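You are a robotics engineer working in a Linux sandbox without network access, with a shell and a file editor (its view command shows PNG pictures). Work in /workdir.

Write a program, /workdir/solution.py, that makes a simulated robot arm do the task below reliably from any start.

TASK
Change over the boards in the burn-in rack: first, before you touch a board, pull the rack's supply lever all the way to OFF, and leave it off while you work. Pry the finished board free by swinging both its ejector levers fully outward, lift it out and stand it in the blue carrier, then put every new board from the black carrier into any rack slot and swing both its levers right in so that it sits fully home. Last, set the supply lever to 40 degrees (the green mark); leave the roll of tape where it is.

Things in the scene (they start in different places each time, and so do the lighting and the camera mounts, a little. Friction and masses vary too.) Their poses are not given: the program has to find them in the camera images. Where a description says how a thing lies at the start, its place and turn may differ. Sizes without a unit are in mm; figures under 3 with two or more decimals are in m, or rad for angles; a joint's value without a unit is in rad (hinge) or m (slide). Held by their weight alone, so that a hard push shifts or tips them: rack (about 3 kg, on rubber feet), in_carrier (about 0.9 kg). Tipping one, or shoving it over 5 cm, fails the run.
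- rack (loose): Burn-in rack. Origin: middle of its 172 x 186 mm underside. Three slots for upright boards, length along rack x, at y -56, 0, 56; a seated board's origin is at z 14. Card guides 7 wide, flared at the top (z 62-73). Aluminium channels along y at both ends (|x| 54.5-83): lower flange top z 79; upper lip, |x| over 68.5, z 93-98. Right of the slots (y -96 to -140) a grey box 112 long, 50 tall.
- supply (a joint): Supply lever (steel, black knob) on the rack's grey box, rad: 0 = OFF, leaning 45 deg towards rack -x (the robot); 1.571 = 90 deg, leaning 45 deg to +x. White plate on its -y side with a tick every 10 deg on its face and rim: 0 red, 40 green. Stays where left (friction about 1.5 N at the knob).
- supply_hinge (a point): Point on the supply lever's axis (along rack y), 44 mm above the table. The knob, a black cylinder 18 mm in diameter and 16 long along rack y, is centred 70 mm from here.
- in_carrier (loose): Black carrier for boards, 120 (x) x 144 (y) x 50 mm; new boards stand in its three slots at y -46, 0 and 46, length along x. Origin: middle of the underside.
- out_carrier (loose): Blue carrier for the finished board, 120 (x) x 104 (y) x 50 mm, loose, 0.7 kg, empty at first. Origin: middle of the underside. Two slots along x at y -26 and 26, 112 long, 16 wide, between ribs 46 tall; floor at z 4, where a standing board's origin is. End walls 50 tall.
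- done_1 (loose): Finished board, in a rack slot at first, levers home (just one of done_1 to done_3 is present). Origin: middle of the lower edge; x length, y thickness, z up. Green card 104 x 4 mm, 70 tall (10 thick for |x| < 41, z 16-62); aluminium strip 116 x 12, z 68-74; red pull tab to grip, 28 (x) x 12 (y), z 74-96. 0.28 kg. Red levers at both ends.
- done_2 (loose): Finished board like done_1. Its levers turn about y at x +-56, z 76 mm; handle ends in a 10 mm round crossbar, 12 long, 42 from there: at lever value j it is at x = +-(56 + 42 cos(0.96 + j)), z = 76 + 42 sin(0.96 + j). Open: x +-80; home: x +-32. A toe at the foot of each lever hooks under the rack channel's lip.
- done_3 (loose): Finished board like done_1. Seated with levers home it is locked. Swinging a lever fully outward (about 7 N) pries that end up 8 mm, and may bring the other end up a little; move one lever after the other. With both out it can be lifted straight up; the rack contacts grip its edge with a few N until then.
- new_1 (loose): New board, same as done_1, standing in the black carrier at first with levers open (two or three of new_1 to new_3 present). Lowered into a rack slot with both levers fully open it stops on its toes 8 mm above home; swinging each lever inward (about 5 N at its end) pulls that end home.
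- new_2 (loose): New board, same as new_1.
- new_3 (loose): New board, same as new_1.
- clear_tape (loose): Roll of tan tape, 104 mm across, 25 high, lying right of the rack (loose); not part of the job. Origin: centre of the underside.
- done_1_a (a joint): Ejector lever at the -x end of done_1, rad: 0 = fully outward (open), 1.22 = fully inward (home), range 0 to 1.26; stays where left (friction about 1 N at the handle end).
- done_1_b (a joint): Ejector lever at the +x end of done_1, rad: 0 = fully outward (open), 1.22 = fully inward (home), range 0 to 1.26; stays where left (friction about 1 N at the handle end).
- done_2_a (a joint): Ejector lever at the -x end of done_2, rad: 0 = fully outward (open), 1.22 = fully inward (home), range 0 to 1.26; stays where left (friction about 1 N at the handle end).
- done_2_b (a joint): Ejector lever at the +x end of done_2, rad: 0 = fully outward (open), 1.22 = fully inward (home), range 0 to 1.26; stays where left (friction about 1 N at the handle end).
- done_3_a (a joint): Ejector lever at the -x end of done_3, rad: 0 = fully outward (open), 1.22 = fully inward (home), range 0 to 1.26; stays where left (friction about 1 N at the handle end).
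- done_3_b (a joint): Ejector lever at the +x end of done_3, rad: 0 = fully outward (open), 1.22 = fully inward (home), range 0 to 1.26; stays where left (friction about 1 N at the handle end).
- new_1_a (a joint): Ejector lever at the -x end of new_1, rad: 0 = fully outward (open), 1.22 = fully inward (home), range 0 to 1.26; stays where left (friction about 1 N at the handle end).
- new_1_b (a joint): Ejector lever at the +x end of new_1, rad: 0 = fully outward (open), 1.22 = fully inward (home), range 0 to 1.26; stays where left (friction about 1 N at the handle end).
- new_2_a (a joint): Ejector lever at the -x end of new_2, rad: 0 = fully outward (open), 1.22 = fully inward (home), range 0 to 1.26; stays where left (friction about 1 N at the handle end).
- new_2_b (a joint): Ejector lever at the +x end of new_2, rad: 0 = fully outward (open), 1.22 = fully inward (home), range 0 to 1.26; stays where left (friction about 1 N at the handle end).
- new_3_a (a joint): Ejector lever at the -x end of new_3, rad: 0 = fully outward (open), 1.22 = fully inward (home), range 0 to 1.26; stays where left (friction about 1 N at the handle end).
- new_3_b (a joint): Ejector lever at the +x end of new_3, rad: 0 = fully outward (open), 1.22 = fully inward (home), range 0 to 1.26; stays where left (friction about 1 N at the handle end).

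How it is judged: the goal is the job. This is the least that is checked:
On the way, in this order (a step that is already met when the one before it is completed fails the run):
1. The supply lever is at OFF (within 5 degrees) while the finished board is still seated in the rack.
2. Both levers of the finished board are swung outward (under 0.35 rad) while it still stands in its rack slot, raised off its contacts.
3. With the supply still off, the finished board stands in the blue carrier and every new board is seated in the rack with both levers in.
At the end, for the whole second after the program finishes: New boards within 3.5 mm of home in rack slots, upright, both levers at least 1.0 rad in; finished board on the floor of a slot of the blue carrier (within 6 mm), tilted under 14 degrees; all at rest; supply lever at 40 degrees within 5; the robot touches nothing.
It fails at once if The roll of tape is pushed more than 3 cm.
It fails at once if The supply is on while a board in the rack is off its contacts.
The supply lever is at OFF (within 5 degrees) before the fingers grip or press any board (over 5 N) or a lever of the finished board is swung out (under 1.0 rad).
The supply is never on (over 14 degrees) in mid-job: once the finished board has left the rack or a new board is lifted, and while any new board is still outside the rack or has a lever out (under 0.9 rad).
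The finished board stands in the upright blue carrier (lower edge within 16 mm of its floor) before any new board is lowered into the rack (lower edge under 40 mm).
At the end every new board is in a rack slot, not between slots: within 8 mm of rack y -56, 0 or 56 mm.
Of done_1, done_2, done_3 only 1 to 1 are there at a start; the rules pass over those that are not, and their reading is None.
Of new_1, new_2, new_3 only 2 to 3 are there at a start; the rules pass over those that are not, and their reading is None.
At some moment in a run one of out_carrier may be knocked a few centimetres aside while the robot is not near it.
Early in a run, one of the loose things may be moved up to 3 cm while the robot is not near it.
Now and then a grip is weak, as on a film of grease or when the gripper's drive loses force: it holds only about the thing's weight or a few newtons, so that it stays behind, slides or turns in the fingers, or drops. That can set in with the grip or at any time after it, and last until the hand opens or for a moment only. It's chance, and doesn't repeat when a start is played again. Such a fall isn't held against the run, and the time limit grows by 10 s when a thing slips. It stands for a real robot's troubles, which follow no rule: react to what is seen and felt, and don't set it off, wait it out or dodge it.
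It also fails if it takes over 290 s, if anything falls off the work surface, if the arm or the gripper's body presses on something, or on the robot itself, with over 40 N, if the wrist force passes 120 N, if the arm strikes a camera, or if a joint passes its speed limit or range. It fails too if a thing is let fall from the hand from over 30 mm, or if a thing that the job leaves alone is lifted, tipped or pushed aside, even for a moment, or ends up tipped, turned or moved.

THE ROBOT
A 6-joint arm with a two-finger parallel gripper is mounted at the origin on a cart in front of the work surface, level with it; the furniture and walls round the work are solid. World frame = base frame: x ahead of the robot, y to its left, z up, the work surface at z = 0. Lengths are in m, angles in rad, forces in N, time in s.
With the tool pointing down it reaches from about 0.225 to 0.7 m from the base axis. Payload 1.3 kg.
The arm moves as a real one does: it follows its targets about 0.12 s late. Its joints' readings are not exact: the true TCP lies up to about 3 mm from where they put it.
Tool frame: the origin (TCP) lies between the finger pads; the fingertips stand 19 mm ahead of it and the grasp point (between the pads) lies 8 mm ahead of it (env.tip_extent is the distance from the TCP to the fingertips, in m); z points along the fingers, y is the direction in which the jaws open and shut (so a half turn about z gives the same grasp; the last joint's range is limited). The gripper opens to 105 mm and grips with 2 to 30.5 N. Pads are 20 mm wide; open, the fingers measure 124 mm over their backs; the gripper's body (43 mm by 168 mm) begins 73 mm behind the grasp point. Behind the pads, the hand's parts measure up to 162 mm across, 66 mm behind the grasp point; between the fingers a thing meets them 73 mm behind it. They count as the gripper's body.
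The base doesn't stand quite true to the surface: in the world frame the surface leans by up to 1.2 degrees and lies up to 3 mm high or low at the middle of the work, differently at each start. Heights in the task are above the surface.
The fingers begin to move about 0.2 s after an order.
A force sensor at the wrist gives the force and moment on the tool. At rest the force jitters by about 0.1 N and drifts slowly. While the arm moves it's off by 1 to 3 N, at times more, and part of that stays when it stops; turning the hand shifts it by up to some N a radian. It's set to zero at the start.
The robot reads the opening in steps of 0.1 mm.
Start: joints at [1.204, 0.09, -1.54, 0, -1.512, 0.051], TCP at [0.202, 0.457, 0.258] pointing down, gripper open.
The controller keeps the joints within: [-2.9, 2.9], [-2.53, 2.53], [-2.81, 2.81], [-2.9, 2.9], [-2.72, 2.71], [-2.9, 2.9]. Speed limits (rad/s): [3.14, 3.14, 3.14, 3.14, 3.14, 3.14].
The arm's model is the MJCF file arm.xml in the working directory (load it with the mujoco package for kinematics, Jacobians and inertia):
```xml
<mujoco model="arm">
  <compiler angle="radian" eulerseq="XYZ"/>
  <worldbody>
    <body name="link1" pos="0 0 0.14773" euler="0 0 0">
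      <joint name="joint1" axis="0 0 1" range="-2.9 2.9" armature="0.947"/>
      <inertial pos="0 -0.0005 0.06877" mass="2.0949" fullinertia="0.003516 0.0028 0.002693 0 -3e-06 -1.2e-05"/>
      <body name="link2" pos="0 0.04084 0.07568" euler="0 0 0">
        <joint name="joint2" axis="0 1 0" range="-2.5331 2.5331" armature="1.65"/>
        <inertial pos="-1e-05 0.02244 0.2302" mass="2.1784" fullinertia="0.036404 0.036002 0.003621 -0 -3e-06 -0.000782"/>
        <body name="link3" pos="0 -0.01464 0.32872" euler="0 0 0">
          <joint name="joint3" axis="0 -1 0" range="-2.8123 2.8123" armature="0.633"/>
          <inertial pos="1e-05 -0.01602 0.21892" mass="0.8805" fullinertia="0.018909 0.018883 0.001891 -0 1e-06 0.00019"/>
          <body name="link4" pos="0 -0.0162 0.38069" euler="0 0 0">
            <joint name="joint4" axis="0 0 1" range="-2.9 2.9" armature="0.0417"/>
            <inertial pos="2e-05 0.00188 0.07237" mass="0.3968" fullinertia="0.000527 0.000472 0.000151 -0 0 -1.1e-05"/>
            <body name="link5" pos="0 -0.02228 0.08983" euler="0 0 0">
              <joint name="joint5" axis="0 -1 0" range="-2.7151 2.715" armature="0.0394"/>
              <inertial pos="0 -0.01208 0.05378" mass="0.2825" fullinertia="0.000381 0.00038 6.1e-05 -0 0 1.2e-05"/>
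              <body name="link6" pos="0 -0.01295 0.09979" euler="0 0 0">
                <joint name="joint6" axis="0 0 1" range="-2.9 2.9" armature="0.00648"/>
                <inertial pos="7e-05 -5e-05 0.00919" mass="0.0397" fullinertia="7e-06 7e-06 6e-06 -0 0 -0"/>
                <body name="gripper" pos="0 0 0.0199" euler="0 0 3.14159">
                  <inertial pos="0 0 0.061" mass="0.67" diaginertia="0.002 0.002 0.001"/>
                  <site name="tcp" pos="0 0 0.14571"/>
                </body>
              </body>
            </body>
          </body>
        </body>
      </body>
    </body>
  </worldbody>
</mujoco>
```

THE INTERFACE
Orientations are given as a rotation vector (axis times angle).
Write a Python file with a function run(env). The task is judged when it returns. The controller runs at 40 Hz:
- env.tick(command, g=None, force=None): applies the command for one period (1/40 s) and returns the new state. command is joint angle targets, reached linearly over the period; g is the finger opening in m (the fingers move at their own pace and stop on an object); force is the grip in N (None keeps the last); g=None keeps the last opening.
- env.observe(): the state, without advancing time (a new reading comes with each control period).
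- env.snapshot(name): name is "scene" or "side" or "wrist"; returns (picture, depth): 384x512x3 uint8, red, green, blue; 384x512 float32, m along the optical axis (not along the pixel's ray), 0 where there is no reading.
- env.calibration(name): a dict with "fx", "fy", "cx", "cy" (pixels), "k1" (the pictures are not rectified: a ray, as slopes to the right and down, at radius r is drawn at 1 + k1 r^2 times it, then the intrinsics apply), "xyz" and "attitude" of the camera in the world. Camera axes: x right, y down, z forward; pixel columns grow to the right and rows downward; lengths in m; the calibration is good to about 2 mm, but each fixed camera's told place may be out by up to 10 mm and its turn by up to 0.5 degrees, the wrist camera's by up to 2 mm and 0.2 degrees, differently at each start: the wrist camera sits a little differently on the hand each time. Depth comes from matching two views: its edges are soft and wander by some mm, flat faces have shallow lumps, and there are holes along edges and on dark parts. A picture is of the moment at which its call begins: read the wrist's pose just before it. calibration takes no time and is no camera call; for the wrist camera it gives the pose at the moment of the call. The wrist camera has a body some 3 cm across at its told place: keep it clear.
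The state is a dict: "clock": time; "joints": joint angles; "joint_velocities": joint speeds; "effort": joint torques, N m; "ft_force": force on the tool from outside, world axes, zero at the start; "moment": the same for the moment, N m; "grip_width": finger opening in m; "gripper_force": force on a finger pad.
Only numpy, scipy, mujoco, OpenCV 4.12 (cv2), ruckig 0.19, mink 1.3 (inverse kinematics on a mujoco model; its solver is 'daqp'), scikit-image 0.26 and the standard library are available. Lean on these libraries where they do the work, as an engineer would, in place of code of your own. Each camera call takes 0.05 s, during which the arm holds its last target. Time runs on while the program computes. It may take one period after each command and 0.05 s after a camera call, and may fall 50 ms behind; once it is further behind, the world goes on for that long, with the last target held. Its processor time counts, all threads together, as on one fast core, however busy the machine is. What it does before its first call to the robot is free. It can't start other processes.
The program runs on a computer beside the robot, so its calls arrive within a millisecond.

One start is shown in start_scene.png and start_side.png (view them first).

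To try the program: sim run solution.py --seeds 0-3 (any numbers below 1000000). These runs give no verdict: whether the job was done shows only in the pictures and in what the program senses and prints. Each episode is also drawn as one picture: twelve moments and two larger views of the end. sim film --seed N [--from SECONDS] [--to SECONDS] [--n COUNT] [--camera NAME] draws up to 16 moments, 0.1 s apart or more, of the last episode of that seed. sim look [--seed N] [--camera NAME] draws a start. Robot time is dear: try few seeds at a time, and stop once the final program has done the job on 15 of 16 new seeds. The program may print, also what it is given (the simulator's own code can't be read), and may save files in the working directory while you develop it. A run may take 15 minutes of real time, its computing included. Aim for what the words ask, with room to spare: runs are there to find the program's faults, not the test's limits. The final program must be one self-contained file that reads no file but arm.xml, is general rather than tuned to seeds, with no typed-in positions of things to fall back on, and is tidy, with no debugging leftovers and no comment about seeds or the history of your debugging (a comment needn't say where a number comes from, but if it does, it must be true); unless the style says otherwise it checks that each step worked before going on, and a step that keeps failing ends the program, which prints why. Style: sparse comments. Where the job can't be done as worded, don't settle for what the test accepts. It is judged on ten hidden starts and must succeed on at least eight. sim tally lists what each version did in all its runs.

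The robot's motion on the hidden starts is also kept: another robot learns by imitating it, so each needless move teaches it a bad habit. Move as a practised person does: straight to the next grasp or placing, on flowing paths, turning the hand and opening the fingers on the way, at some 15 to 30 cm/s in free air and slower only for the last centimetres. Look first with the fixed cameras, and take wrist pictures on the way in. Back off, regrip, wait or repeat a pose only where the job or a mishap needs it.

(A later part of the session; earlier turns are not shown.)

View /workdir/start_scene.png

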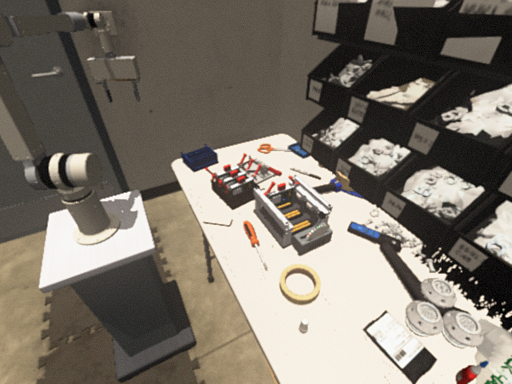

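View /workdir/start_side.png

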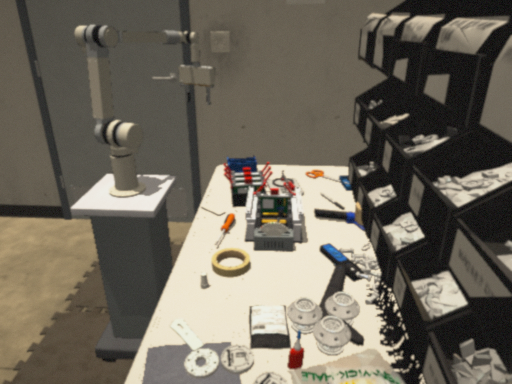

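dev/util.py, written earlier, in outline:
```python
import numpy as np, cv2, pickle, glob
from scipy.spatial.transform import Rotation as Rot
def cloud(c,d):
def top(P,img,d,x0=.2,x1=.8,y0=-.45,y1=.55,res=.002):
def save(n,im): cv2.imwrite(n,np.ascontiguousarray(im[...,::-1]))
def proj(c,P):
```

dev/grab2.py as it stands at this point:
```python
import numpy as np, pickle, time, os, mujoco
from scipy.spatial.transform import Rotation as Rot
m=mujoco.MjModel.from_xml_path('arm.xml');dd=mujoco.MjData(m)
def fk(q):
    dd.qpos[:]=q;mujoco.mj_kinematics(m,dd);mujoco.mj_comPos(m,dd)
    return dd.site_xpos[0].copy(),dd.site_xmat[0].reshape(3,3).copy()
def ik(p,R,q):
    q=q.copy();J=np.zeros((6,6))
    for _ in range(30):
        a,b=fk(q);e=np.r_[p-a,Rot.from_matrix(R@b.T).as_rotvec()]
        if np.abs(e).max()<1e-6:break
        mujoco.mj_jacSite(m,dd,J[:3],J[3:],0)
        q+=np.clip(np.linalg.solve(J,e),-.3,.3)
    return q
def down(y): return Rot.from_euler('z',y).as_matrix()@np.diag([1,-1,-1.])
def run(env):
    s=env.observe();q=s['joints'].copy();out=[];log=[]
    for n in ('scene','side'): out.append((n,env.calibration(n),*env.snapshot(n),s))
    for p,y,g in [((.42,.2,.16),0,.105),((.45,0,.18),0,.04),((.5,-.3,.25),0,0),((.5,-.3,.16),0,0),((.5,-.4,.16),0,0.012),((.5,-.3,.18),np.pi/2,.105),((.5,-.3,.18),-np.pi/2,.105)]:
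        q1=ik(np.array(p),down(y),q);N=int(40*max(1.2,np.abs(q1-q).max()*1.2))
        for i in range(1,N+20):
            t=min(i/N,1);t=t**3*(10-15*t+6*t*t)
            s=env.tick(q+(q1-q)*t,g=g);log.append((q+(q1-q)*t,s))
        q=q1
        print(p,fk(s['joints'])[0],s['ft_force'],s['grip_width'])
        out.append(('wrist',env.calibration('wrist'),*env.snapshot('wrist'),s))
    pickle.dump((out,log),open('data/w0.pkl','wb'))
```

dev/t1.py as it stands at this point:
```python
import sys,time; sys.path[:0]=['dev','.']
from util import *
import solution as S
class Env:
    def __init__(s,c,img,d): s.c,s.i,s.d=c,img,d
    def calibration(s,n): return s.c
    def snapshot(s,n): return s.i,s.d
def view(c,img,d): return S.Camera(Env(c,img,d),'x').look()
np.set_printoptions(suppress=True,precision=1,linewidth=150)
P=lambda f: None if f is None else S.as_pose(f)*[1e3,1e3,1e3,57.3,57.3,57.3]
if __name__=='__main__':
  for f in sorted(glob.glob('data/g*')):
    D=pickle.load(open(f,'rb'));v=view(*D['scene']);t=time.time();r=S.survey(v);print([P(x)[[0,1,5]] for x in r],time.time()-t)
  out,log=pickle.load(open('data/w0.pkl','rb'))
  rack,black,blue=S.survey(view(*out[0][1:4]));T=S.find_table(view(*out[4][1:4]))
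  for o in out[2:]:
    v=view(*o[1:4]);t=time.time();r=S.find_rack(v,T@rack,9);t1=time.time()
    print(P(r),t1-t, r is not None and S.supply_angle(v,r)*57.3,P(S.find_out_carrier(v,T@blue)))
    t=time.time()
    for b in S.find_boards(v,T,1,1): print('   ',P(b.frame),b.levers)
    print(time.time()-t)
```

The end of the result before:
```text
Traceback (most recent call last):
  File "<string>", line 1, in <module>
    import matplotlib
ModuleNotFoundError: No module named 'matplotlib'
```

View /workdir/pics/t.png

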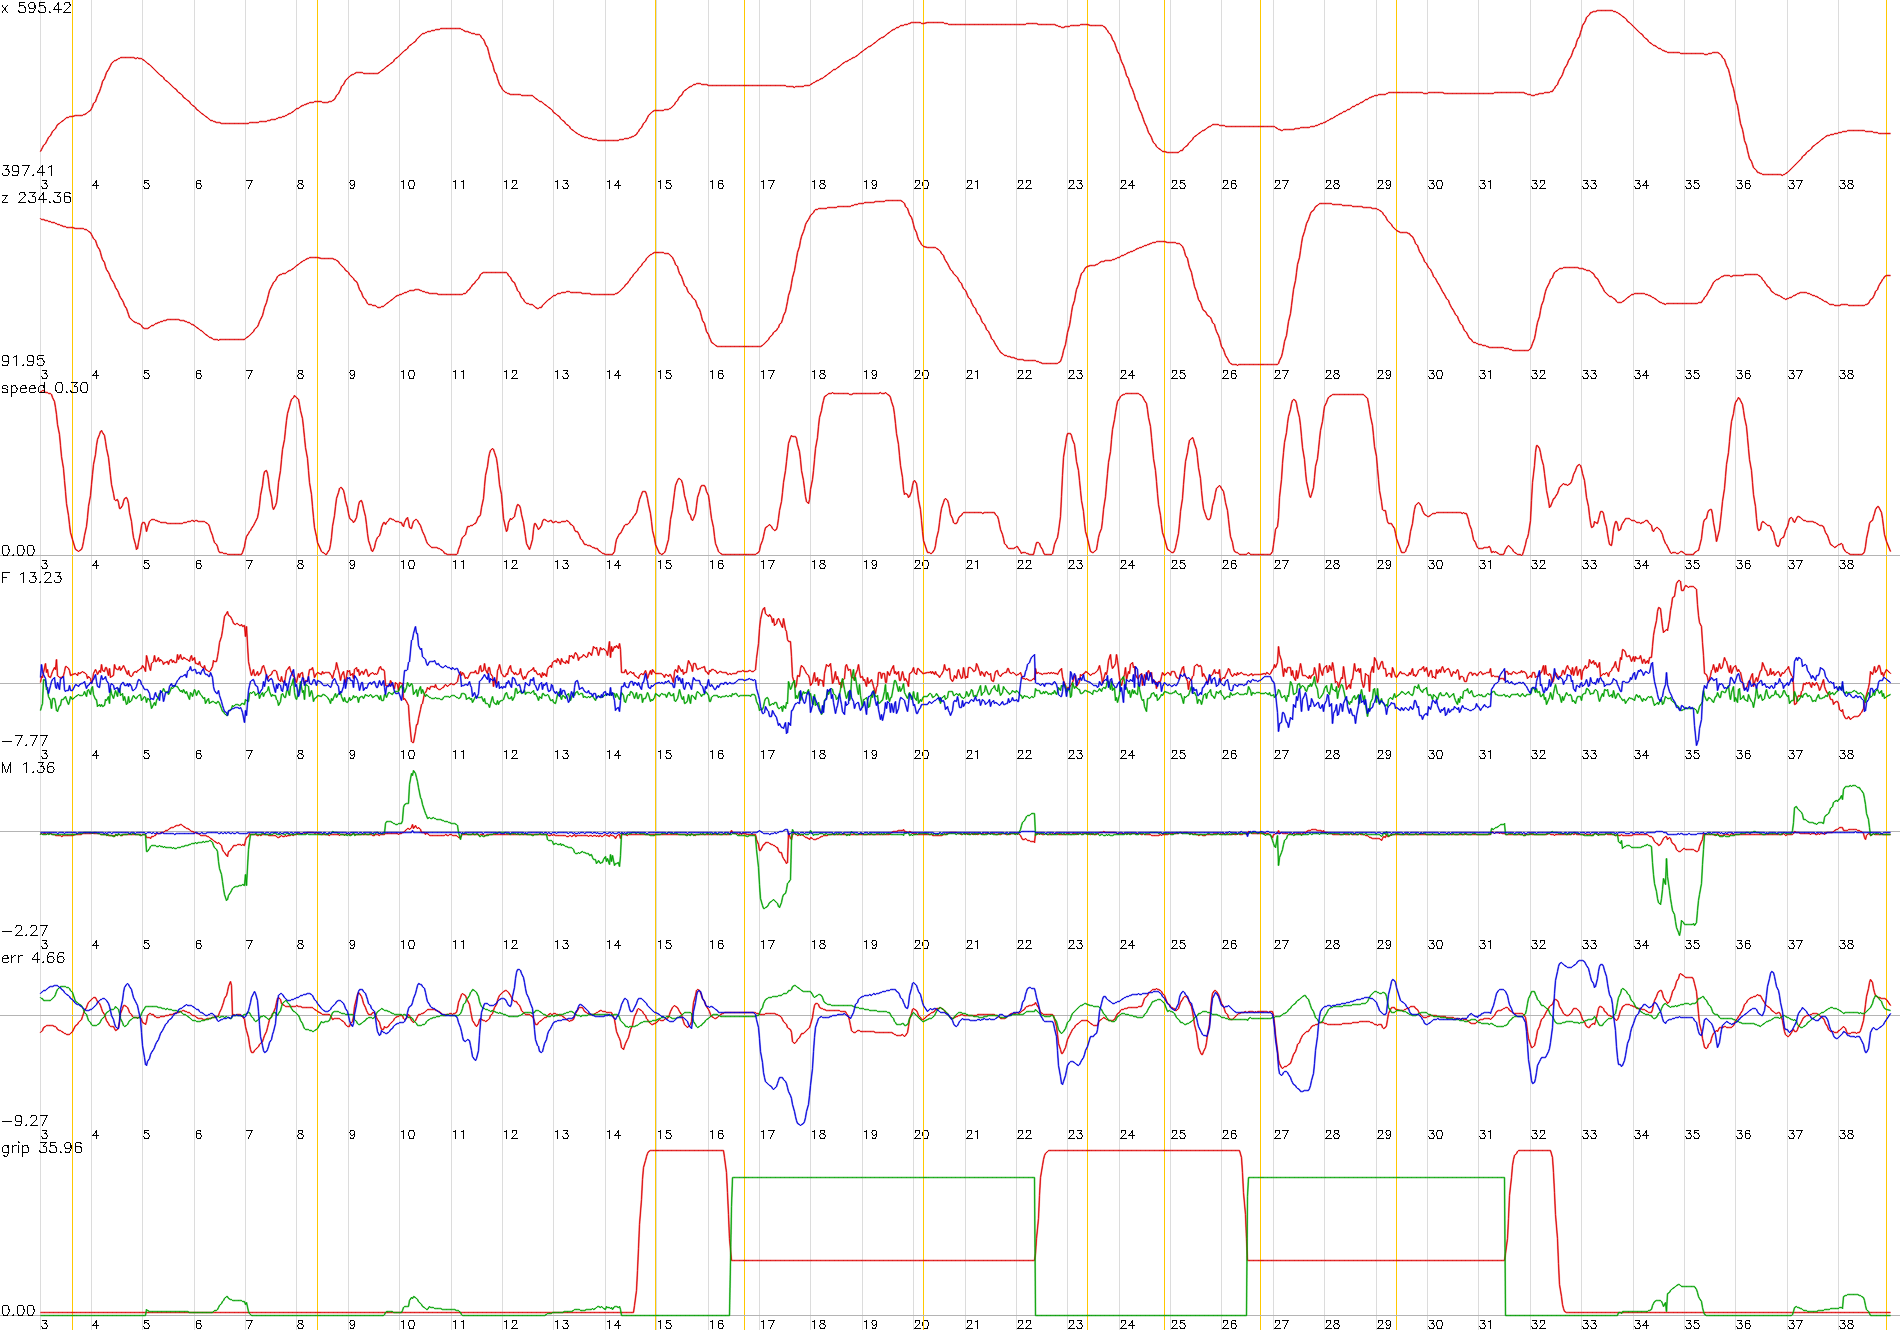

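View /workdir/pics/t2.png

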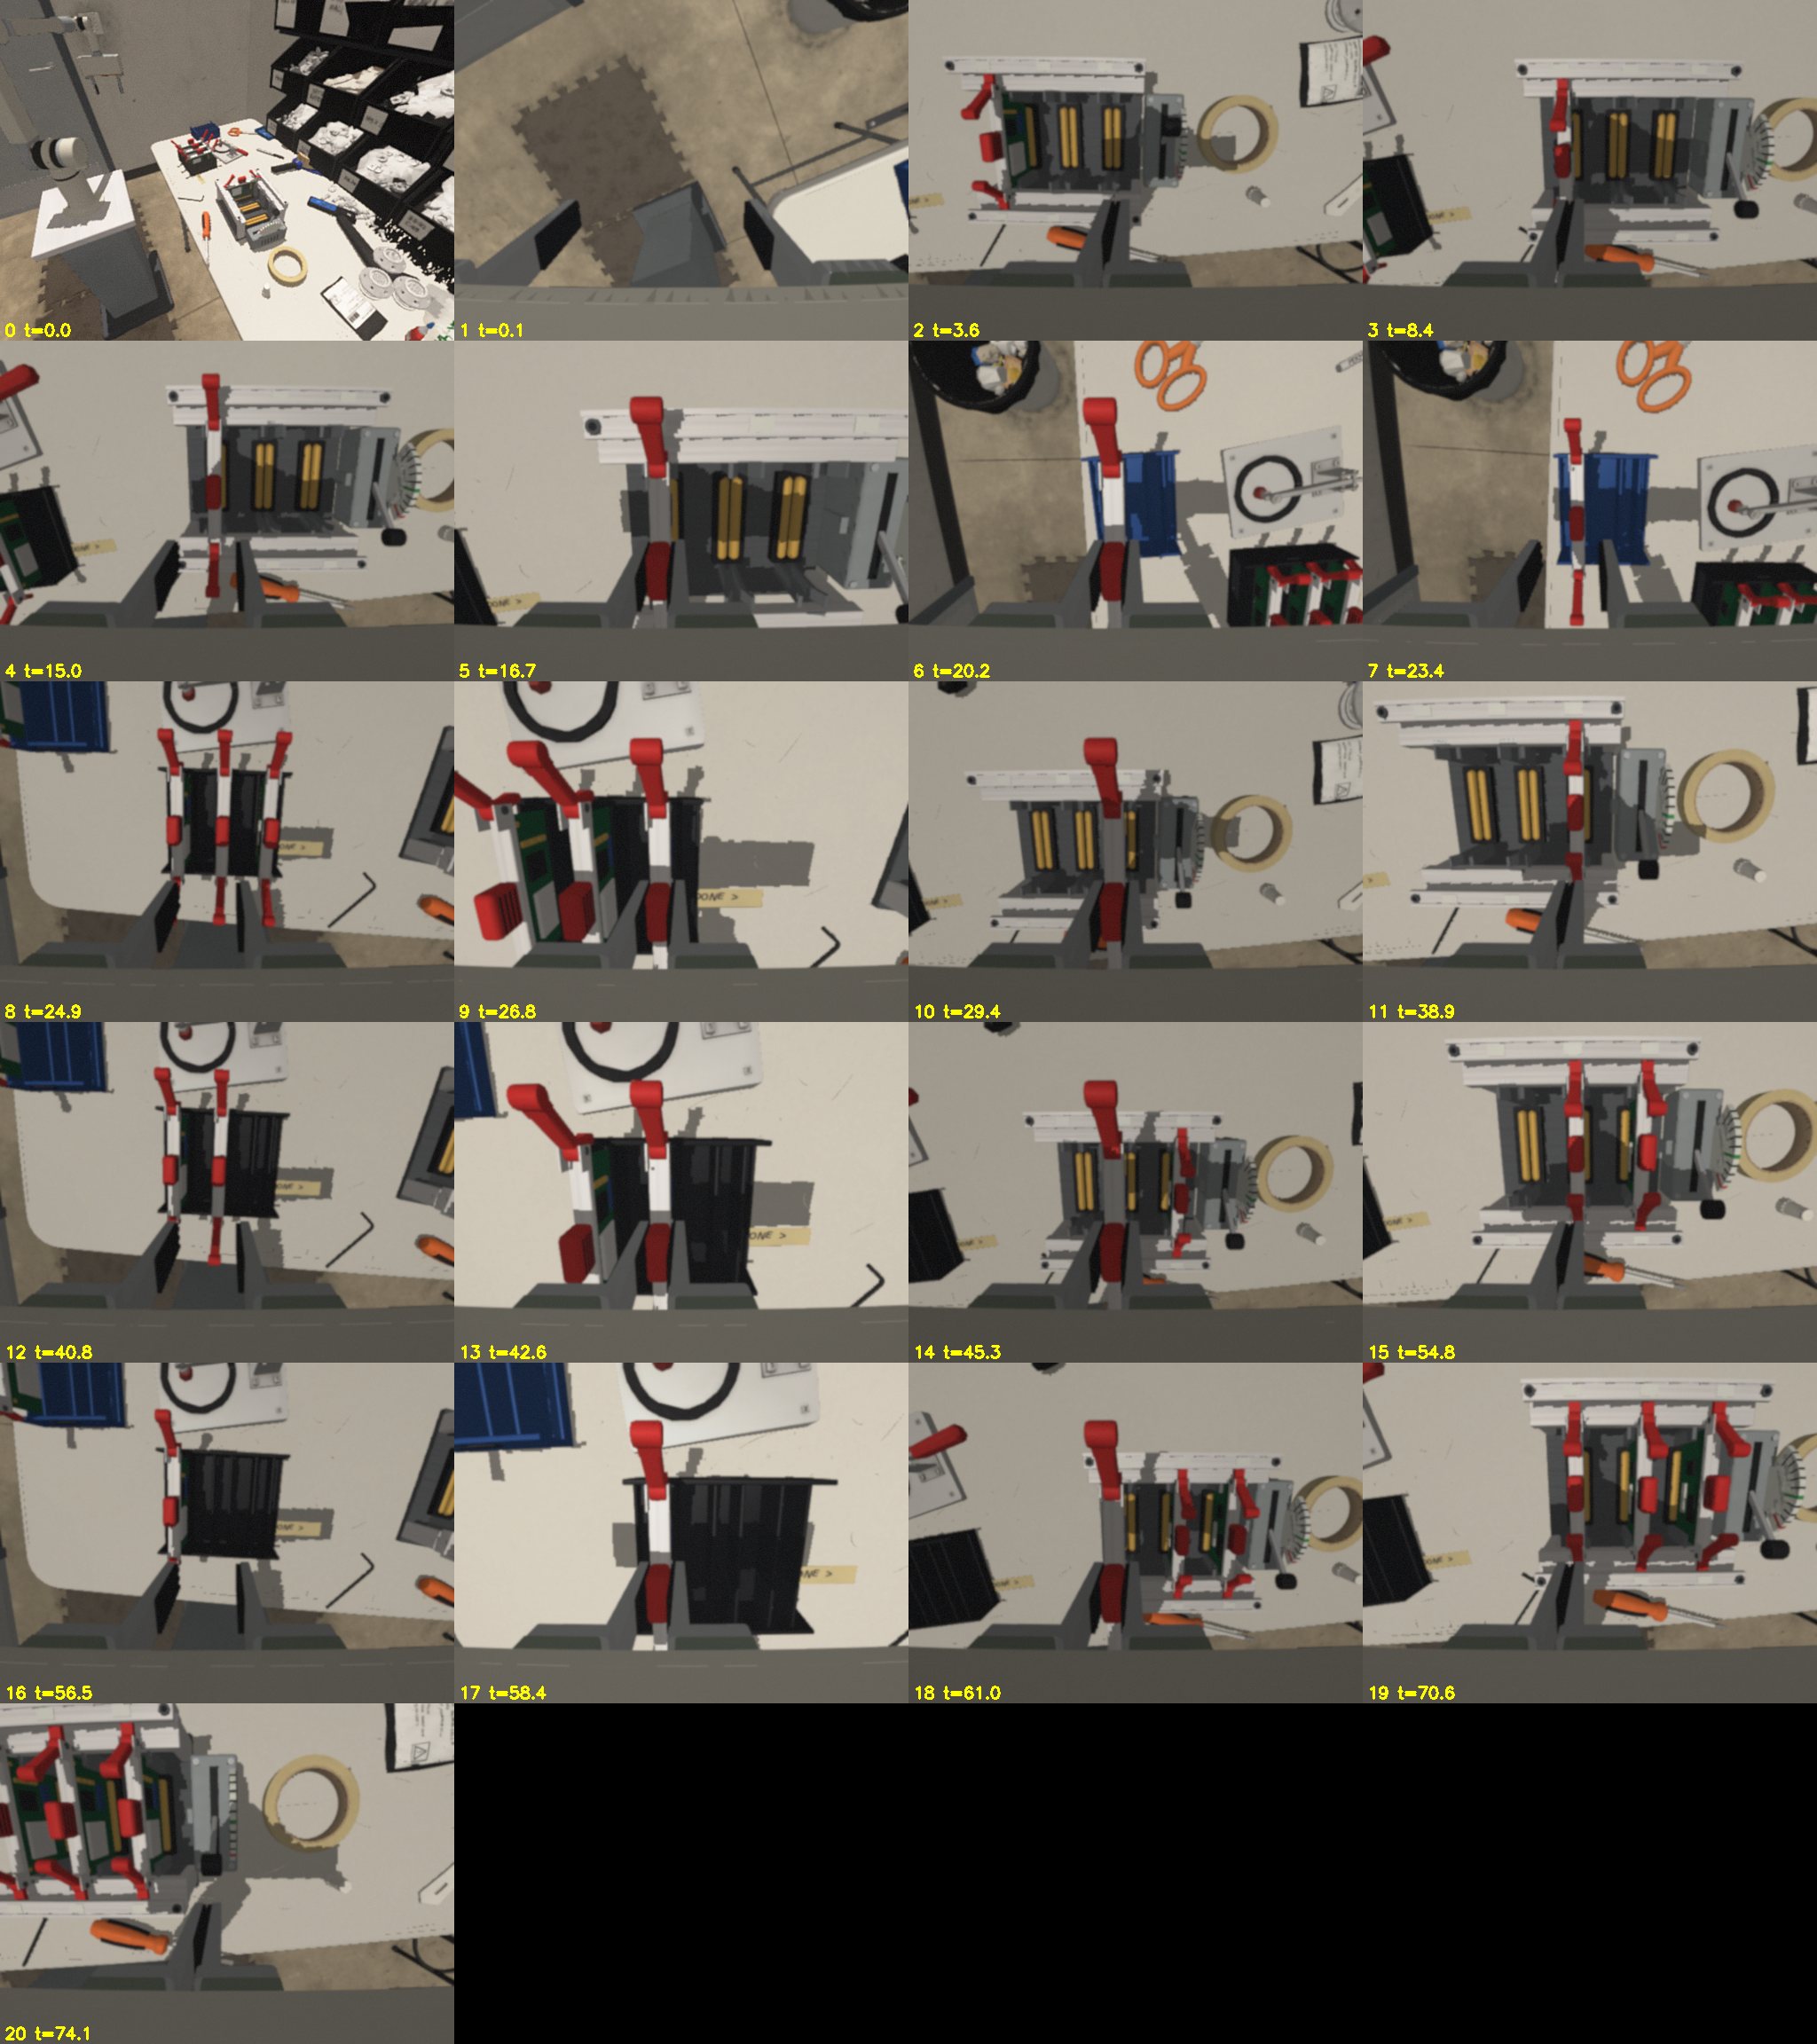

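```bash
cd /workdir; cat > dev/j.py <<'E'
import sys; sys.path[:0]=['dev','.']
from util import *
from grab2 import fk
np.set_printoptions(suppress=True,precision=2,linewidth=170)
f=sys.argv[1] if len(sys.argv)>1 else sorted(glob.glob('data/r*'))[-1]
snaps,log=pickle.load(open(f,'rb'))
t=np.array([s['clock'] for _,_,s in log]);Q=np.array([s['joints'] for _,_,s in log]);C=np.array([q for q,_,s in log]);T=np.array([s['effort'] for _,_,s in log])
Cd=np.array([np.interp(t-.12,t,c) for c in C.T]).T
E=(Cd-Q)*1000;V=np.gradient(Cd,t,axis=0)
rows=[];t0,t1=14,34;k=(t>t0)&(t<t1)
for j in (0,1,2,4,5):
    im=np.full((250,1900,3),255,np.uint8);X=(t[k]-t0)/(t1-t0)*1900;cv2.line(im,(0,125),(1900,125),(180,)*3)
    for y,c in((E[k,j]*8,(220,0,0)),(V[k,j]*200,(0,0,220)),((T[k,j]-T[k,j].mean())*10,(0,160,0))): cv2.polylines(im,[np.c_[X,125-y].astype(np.int32)],False,c,1,cv2.LINE_AA)
    rows.append(im)
save('pics/t2.png',np.vstack(rows))
for i in np.where((t>72)&(t<74))[0][::2]: print(t[i],fk(Q[i])[0]*1000,fk(Cd[i])[0]*1000,log[i][2]['ft_force'],log[i][2]['moment'])
E
python dev/j.py
```

View /workdir/pics/t2.png

```text
72.025 [ 417.78 -409.29  167.76] [ 417.76 -409.42  167.96] [ 1.81 -1.91  0.88] [-0.07 -0.04 -0.02]
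72.075 [ 416.84 -414.2   163.94] [ 416.82 -414.55  164.53] [ 1.63 -1.53  0.99] [-0.07 -0.04 -0.03]
72.125 [ 416.18 -417.75  159.6 ] [ 416.14 -418.25  160.59] [ 1.86 -2.31 -0.36] [-0.08 -0.04 -0.02]
72.175 [ 416.16 -420.22  155.3 ] [ 415.77 -420.2   155.75] [ 1.25 -1.77 -0.05] [-0.06 -0.03 -0.02]
72.225 [ 416.82 -421.88  151.28] [ 415.64 -420.85  150.2 ] [ 1.68 -1.28  0.55] [-0.08 -0.05 -0.02]
72.275 [ 417.01 -422.34  146.16] [ 415.62 -420.87  144.37] [ 2.52 -1.52  0.23] [-0.06 -0.05 -0.03]
72.325 [ 416.84 -422.17  140.14] [ 415.62 -420.79  138.52] [ 1.82 -1.55  0.48] [-0.06 -0.05 -0.02]
72.375 [ 416.45 -421.82  133.79] [ 415.61 -420.72  132.67] [ 2.7  -2.41 -0.9 ] [-0.05 -0.05 -0.01]
72.425 [ 416.11 -421.5   127.55] [ 415.61 -420.64  126.82] [ 2.   -1.66 -1.26] [-0.05 -0.04 -0.02]
72.475 [ 415.74 -421.18  121.71] [ 415.6  -420.57  121.1 ] [ 1.27 -0.91 -0.25] [-0.05 -0.04 -0.02]
72.525 [ 415.4  -420.85  116.88] [ 415.6  -420.51  116.18] [ 1.43 -1.26  0.41] [-0.06 -0.05 -0.02]
72.575 [ 415.16 -420.64  113.56] [ 415.6  -420.46  112.84] [ 1.05 -1.47 -0.13] [-0.06 -0.05 -0.01]
72.625 [ 415.09 -420.59  111.8 ] [ 415.6  -420.44  111.32] [ 1.02 -1.42  0.15] [-0.05 -0.04 -0.02]
72.675 [ 415.22 -420.7   111.26] [ 415.6  -420.44  110.94] [ 0.95 -1.02  0.18] [-0.05 -0.04 -0.02]
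72.725 [ 415.34 -420.79  110.98] [ 415.64 -420.44  110.93] [ 1.36 -1.43  0.62] [-0.06 -0.05 -0.02]
72.775 [ 415.32 -420.63  110.03] [ 416.19 -420.49  110.93] [ 1.55 -1.5  -0.02] [-0.05 -0.02 -0.  ]
72.825 [ 416.57 -420.65  109.14] [ 417.92 -420.63  110.93] [ 1.3  -1.6  -0.14] [-0.06 -0.04 -0.03]
72.875 [ 418.67 -420.76  109.48] [ 420.6  -420.86  110.95] [ 1.76 -0.73 -0.77] [-0.04 -0.05 -0.01]
72.925 [ 420.74 -420.89  110.78] [ 423.01 -421.08  112.27] [-2.43 -1.54 -0.51] [-0.12  0.54 -0.  ]
72.975 [ 422.53 -421.15  112.59] [ 425.17 -421.29  114.25] [-3.62 -0.73  0.62] [0.14 0.83 0.03]
73.025 [ 424.83 -421.41  114.87] [ 427.43 -421.5   116.13] [-4.19  0.66  2.53] [0.38 1.01 0.04]
73.075 [ 427.39 -421.72  117.3 ] [ 429.76 -421.72  117.9 ] [-5.05  1.53  4.28] [0.51 1.08 0.06]
73.125 [ 430.01 -421.97  119.57] [ 432.17 -421.95  119.58] [-5.79  2.16  5.19] [0.62 1.13 0.07]
73.175 [ 432.59 -422.27  121.6 ] [ 434.63 -422.17  121.17] [-5.01  3.48  6.15] [0.84 1.04 0.08]
73.225 [ 432.99 -422.51  121.85] [ 437.17 -422.41  122.64] [-2.15 -0.75  2.78] [0.1  0.51 0.02]
73.275 [ 433.21 -422.64  121.44] [ 430.01 -421.97  119.57] [-0.14 -1.44  1.27] [-0.03  0.16 -0.01]
73.325 [ 432.91 -422.35  120.59] [ 430.01 -421.97  119.57] [ 0.48 -2.17  1.03] [-0.08  0.15 -0.02]
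73.375 [ 432.47 -421.91  119.69] [ 430.01 -421.97  119.57] [ 1.5  -2.03 -0.09] [-0.06 -0.04 -0.02]
73.425 [ 432.   -421.52  118.97] [ 430.01 -421.97  119.57] [ 1.57 -2.22  0.35] [-0.06 -0.05 -0.03]
73.475 [ 431.19 -421.2   118.21] [ 429.86 -421.96  119.71] [ 1.71 -1.61 -0.11] [-0.05 -0.06 -0.02]
73.525 [ 429.9  -420.99  118.24] [ 429.13 -421.91  120.45] [ 1.93 -1.49 -0.58] [-0.06 -0.06 -0.02]
73.575 [ 428.53 -421.02  119.36] [ 427.89 -421.82  121.7 ] [ 1.41 -1.72 -0.  ] [-0.06 -0.04 -0.02]
73.625 [ 427.59 -421.33  121.24] [ 426.7  -421.74  123.09] [ 1.34 -1.64  1.09] [-0.05 -0.03 -0.02]
73.675 [ 426.86 -421.5   123.82] [ 426.11 -421.71  124.77] [ 1.14 -1.22  0.68] [-0.07 -0.07 -0.02]
73.725 [ 425.57 -420.84  126.45] [ 426.03 -421.74  127.6 ] [ 1.11 -1.13  0.58] [-0.05 -0.04 -0.02]
73.775 [ 424.65 -420.21  130.31] [ 426.03 -421.8   132.37] [ 1.97 -0.69 -0.03] [-0.04 -0.02 -0.02]
73.825 [ 424.55 -420.3   136.33] [ 426.04 -421.88  138.67] [ 2.45 -0.42  0.39] [-0.05 -0.04 -0.  ]
73.875 [ 424.91 -420.84  143.7 ] [ 426.04 -421.97  145.7 ] [ 2.57 -1.66  0.16] [-0.05 -0.04 -0.02]
73.925 [ 425.48 -421.5   151.22] [ 426.05 -422.06  152.64] [ 2.45 -1.04 -0.53] [-0.06 -0.05 -0.02]
73.975 [ 425.98 -422.02  157.73] [ 426.05 -422.14  158.7 ] [ 1.46 -0.97  0.5 ] [-0.05 -0.05 -0.02]
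```

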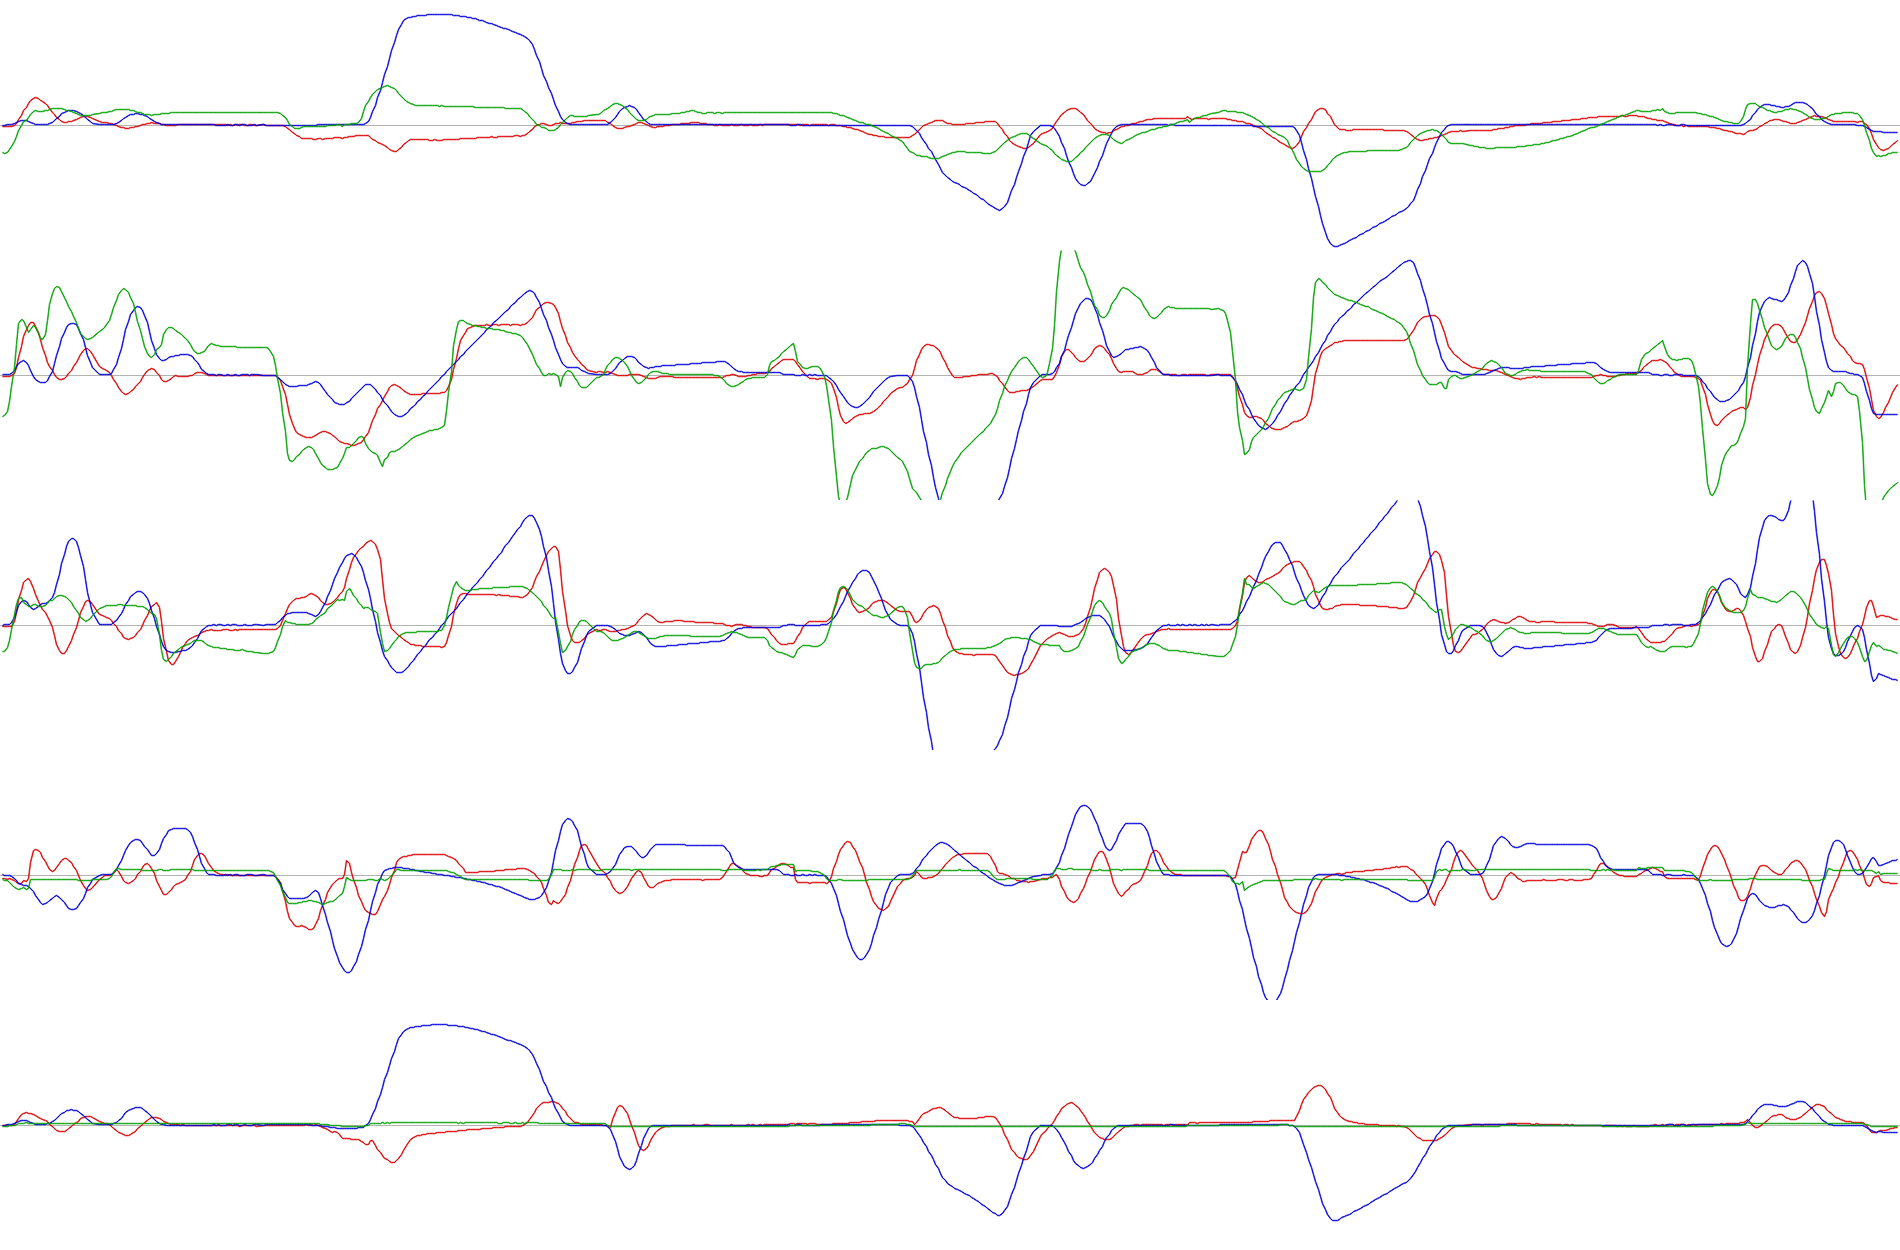

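```bash
cd /workdir; cat > dev/ih.py <<'E'
import sys; sys.path[:0]=['dev','.']
from t1 import *
from grab2 import fk
f=sys.argv[1] if sys.argv[1]!='-' else sorted(glob.glob('data/r*'))[-1]
snaps,log=pickle.load(open(f,'rb'))
def hand(s):
    p,R=fk(s['joints']);H=np.eye(4);H[:3,:3]=R@S.DOWN;H[:3,3]=p;return H
cor=S.hand_eye_correction(view(*snaps[1][1:4]),hand(snaps[1][4]),.105);print(P(cor))
ims=[]
for i in map(int,sys.argv[2:]):
    v=view(*snaps[i][1:4]);v.place=v.place@cor
    p=v.points(hand(snaps[i][4])@S.flat(z=-S.TIP-S.GRIP_Z))*1000;col=v.picture[v.valid]
    k=(abs(p[:,1])<4)&(p[:,2]>20)&(p[:,2]<130)
    im=np.full((600,1000,3),255,np.uint8);im[::50]=200;im[:,::50]=200
    for (x,y,z),c in zip(p[k],col[k]):
        if abs(x)<99: im[int(650-z*5)%600,int(500+x*5)]=c*.8
    cv2.circle(im,(int(500+80.1*5),int(650-110.4*5)),25,(0,0,255));cv2.polylines(im,[np.int32([(500+x*5,650-z*5) for x,z in[(-58,74),(-14,74),(-14,96),(14,96),(14,74),(58,74),(56,76),(80,110.4)]])],False,(0,0,255))
    ims.append(im)
save('pics/t.png',np.vstack([np.hstack(ims[i:i+2]) for i in range(0,len(ims),2)]))
E
python dev/ih.py - 5 6 9 10
```

View /workdir/pics/t.png

```text
[ 0.5 -1.2 -0.3  0.   0.   0. ]
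```

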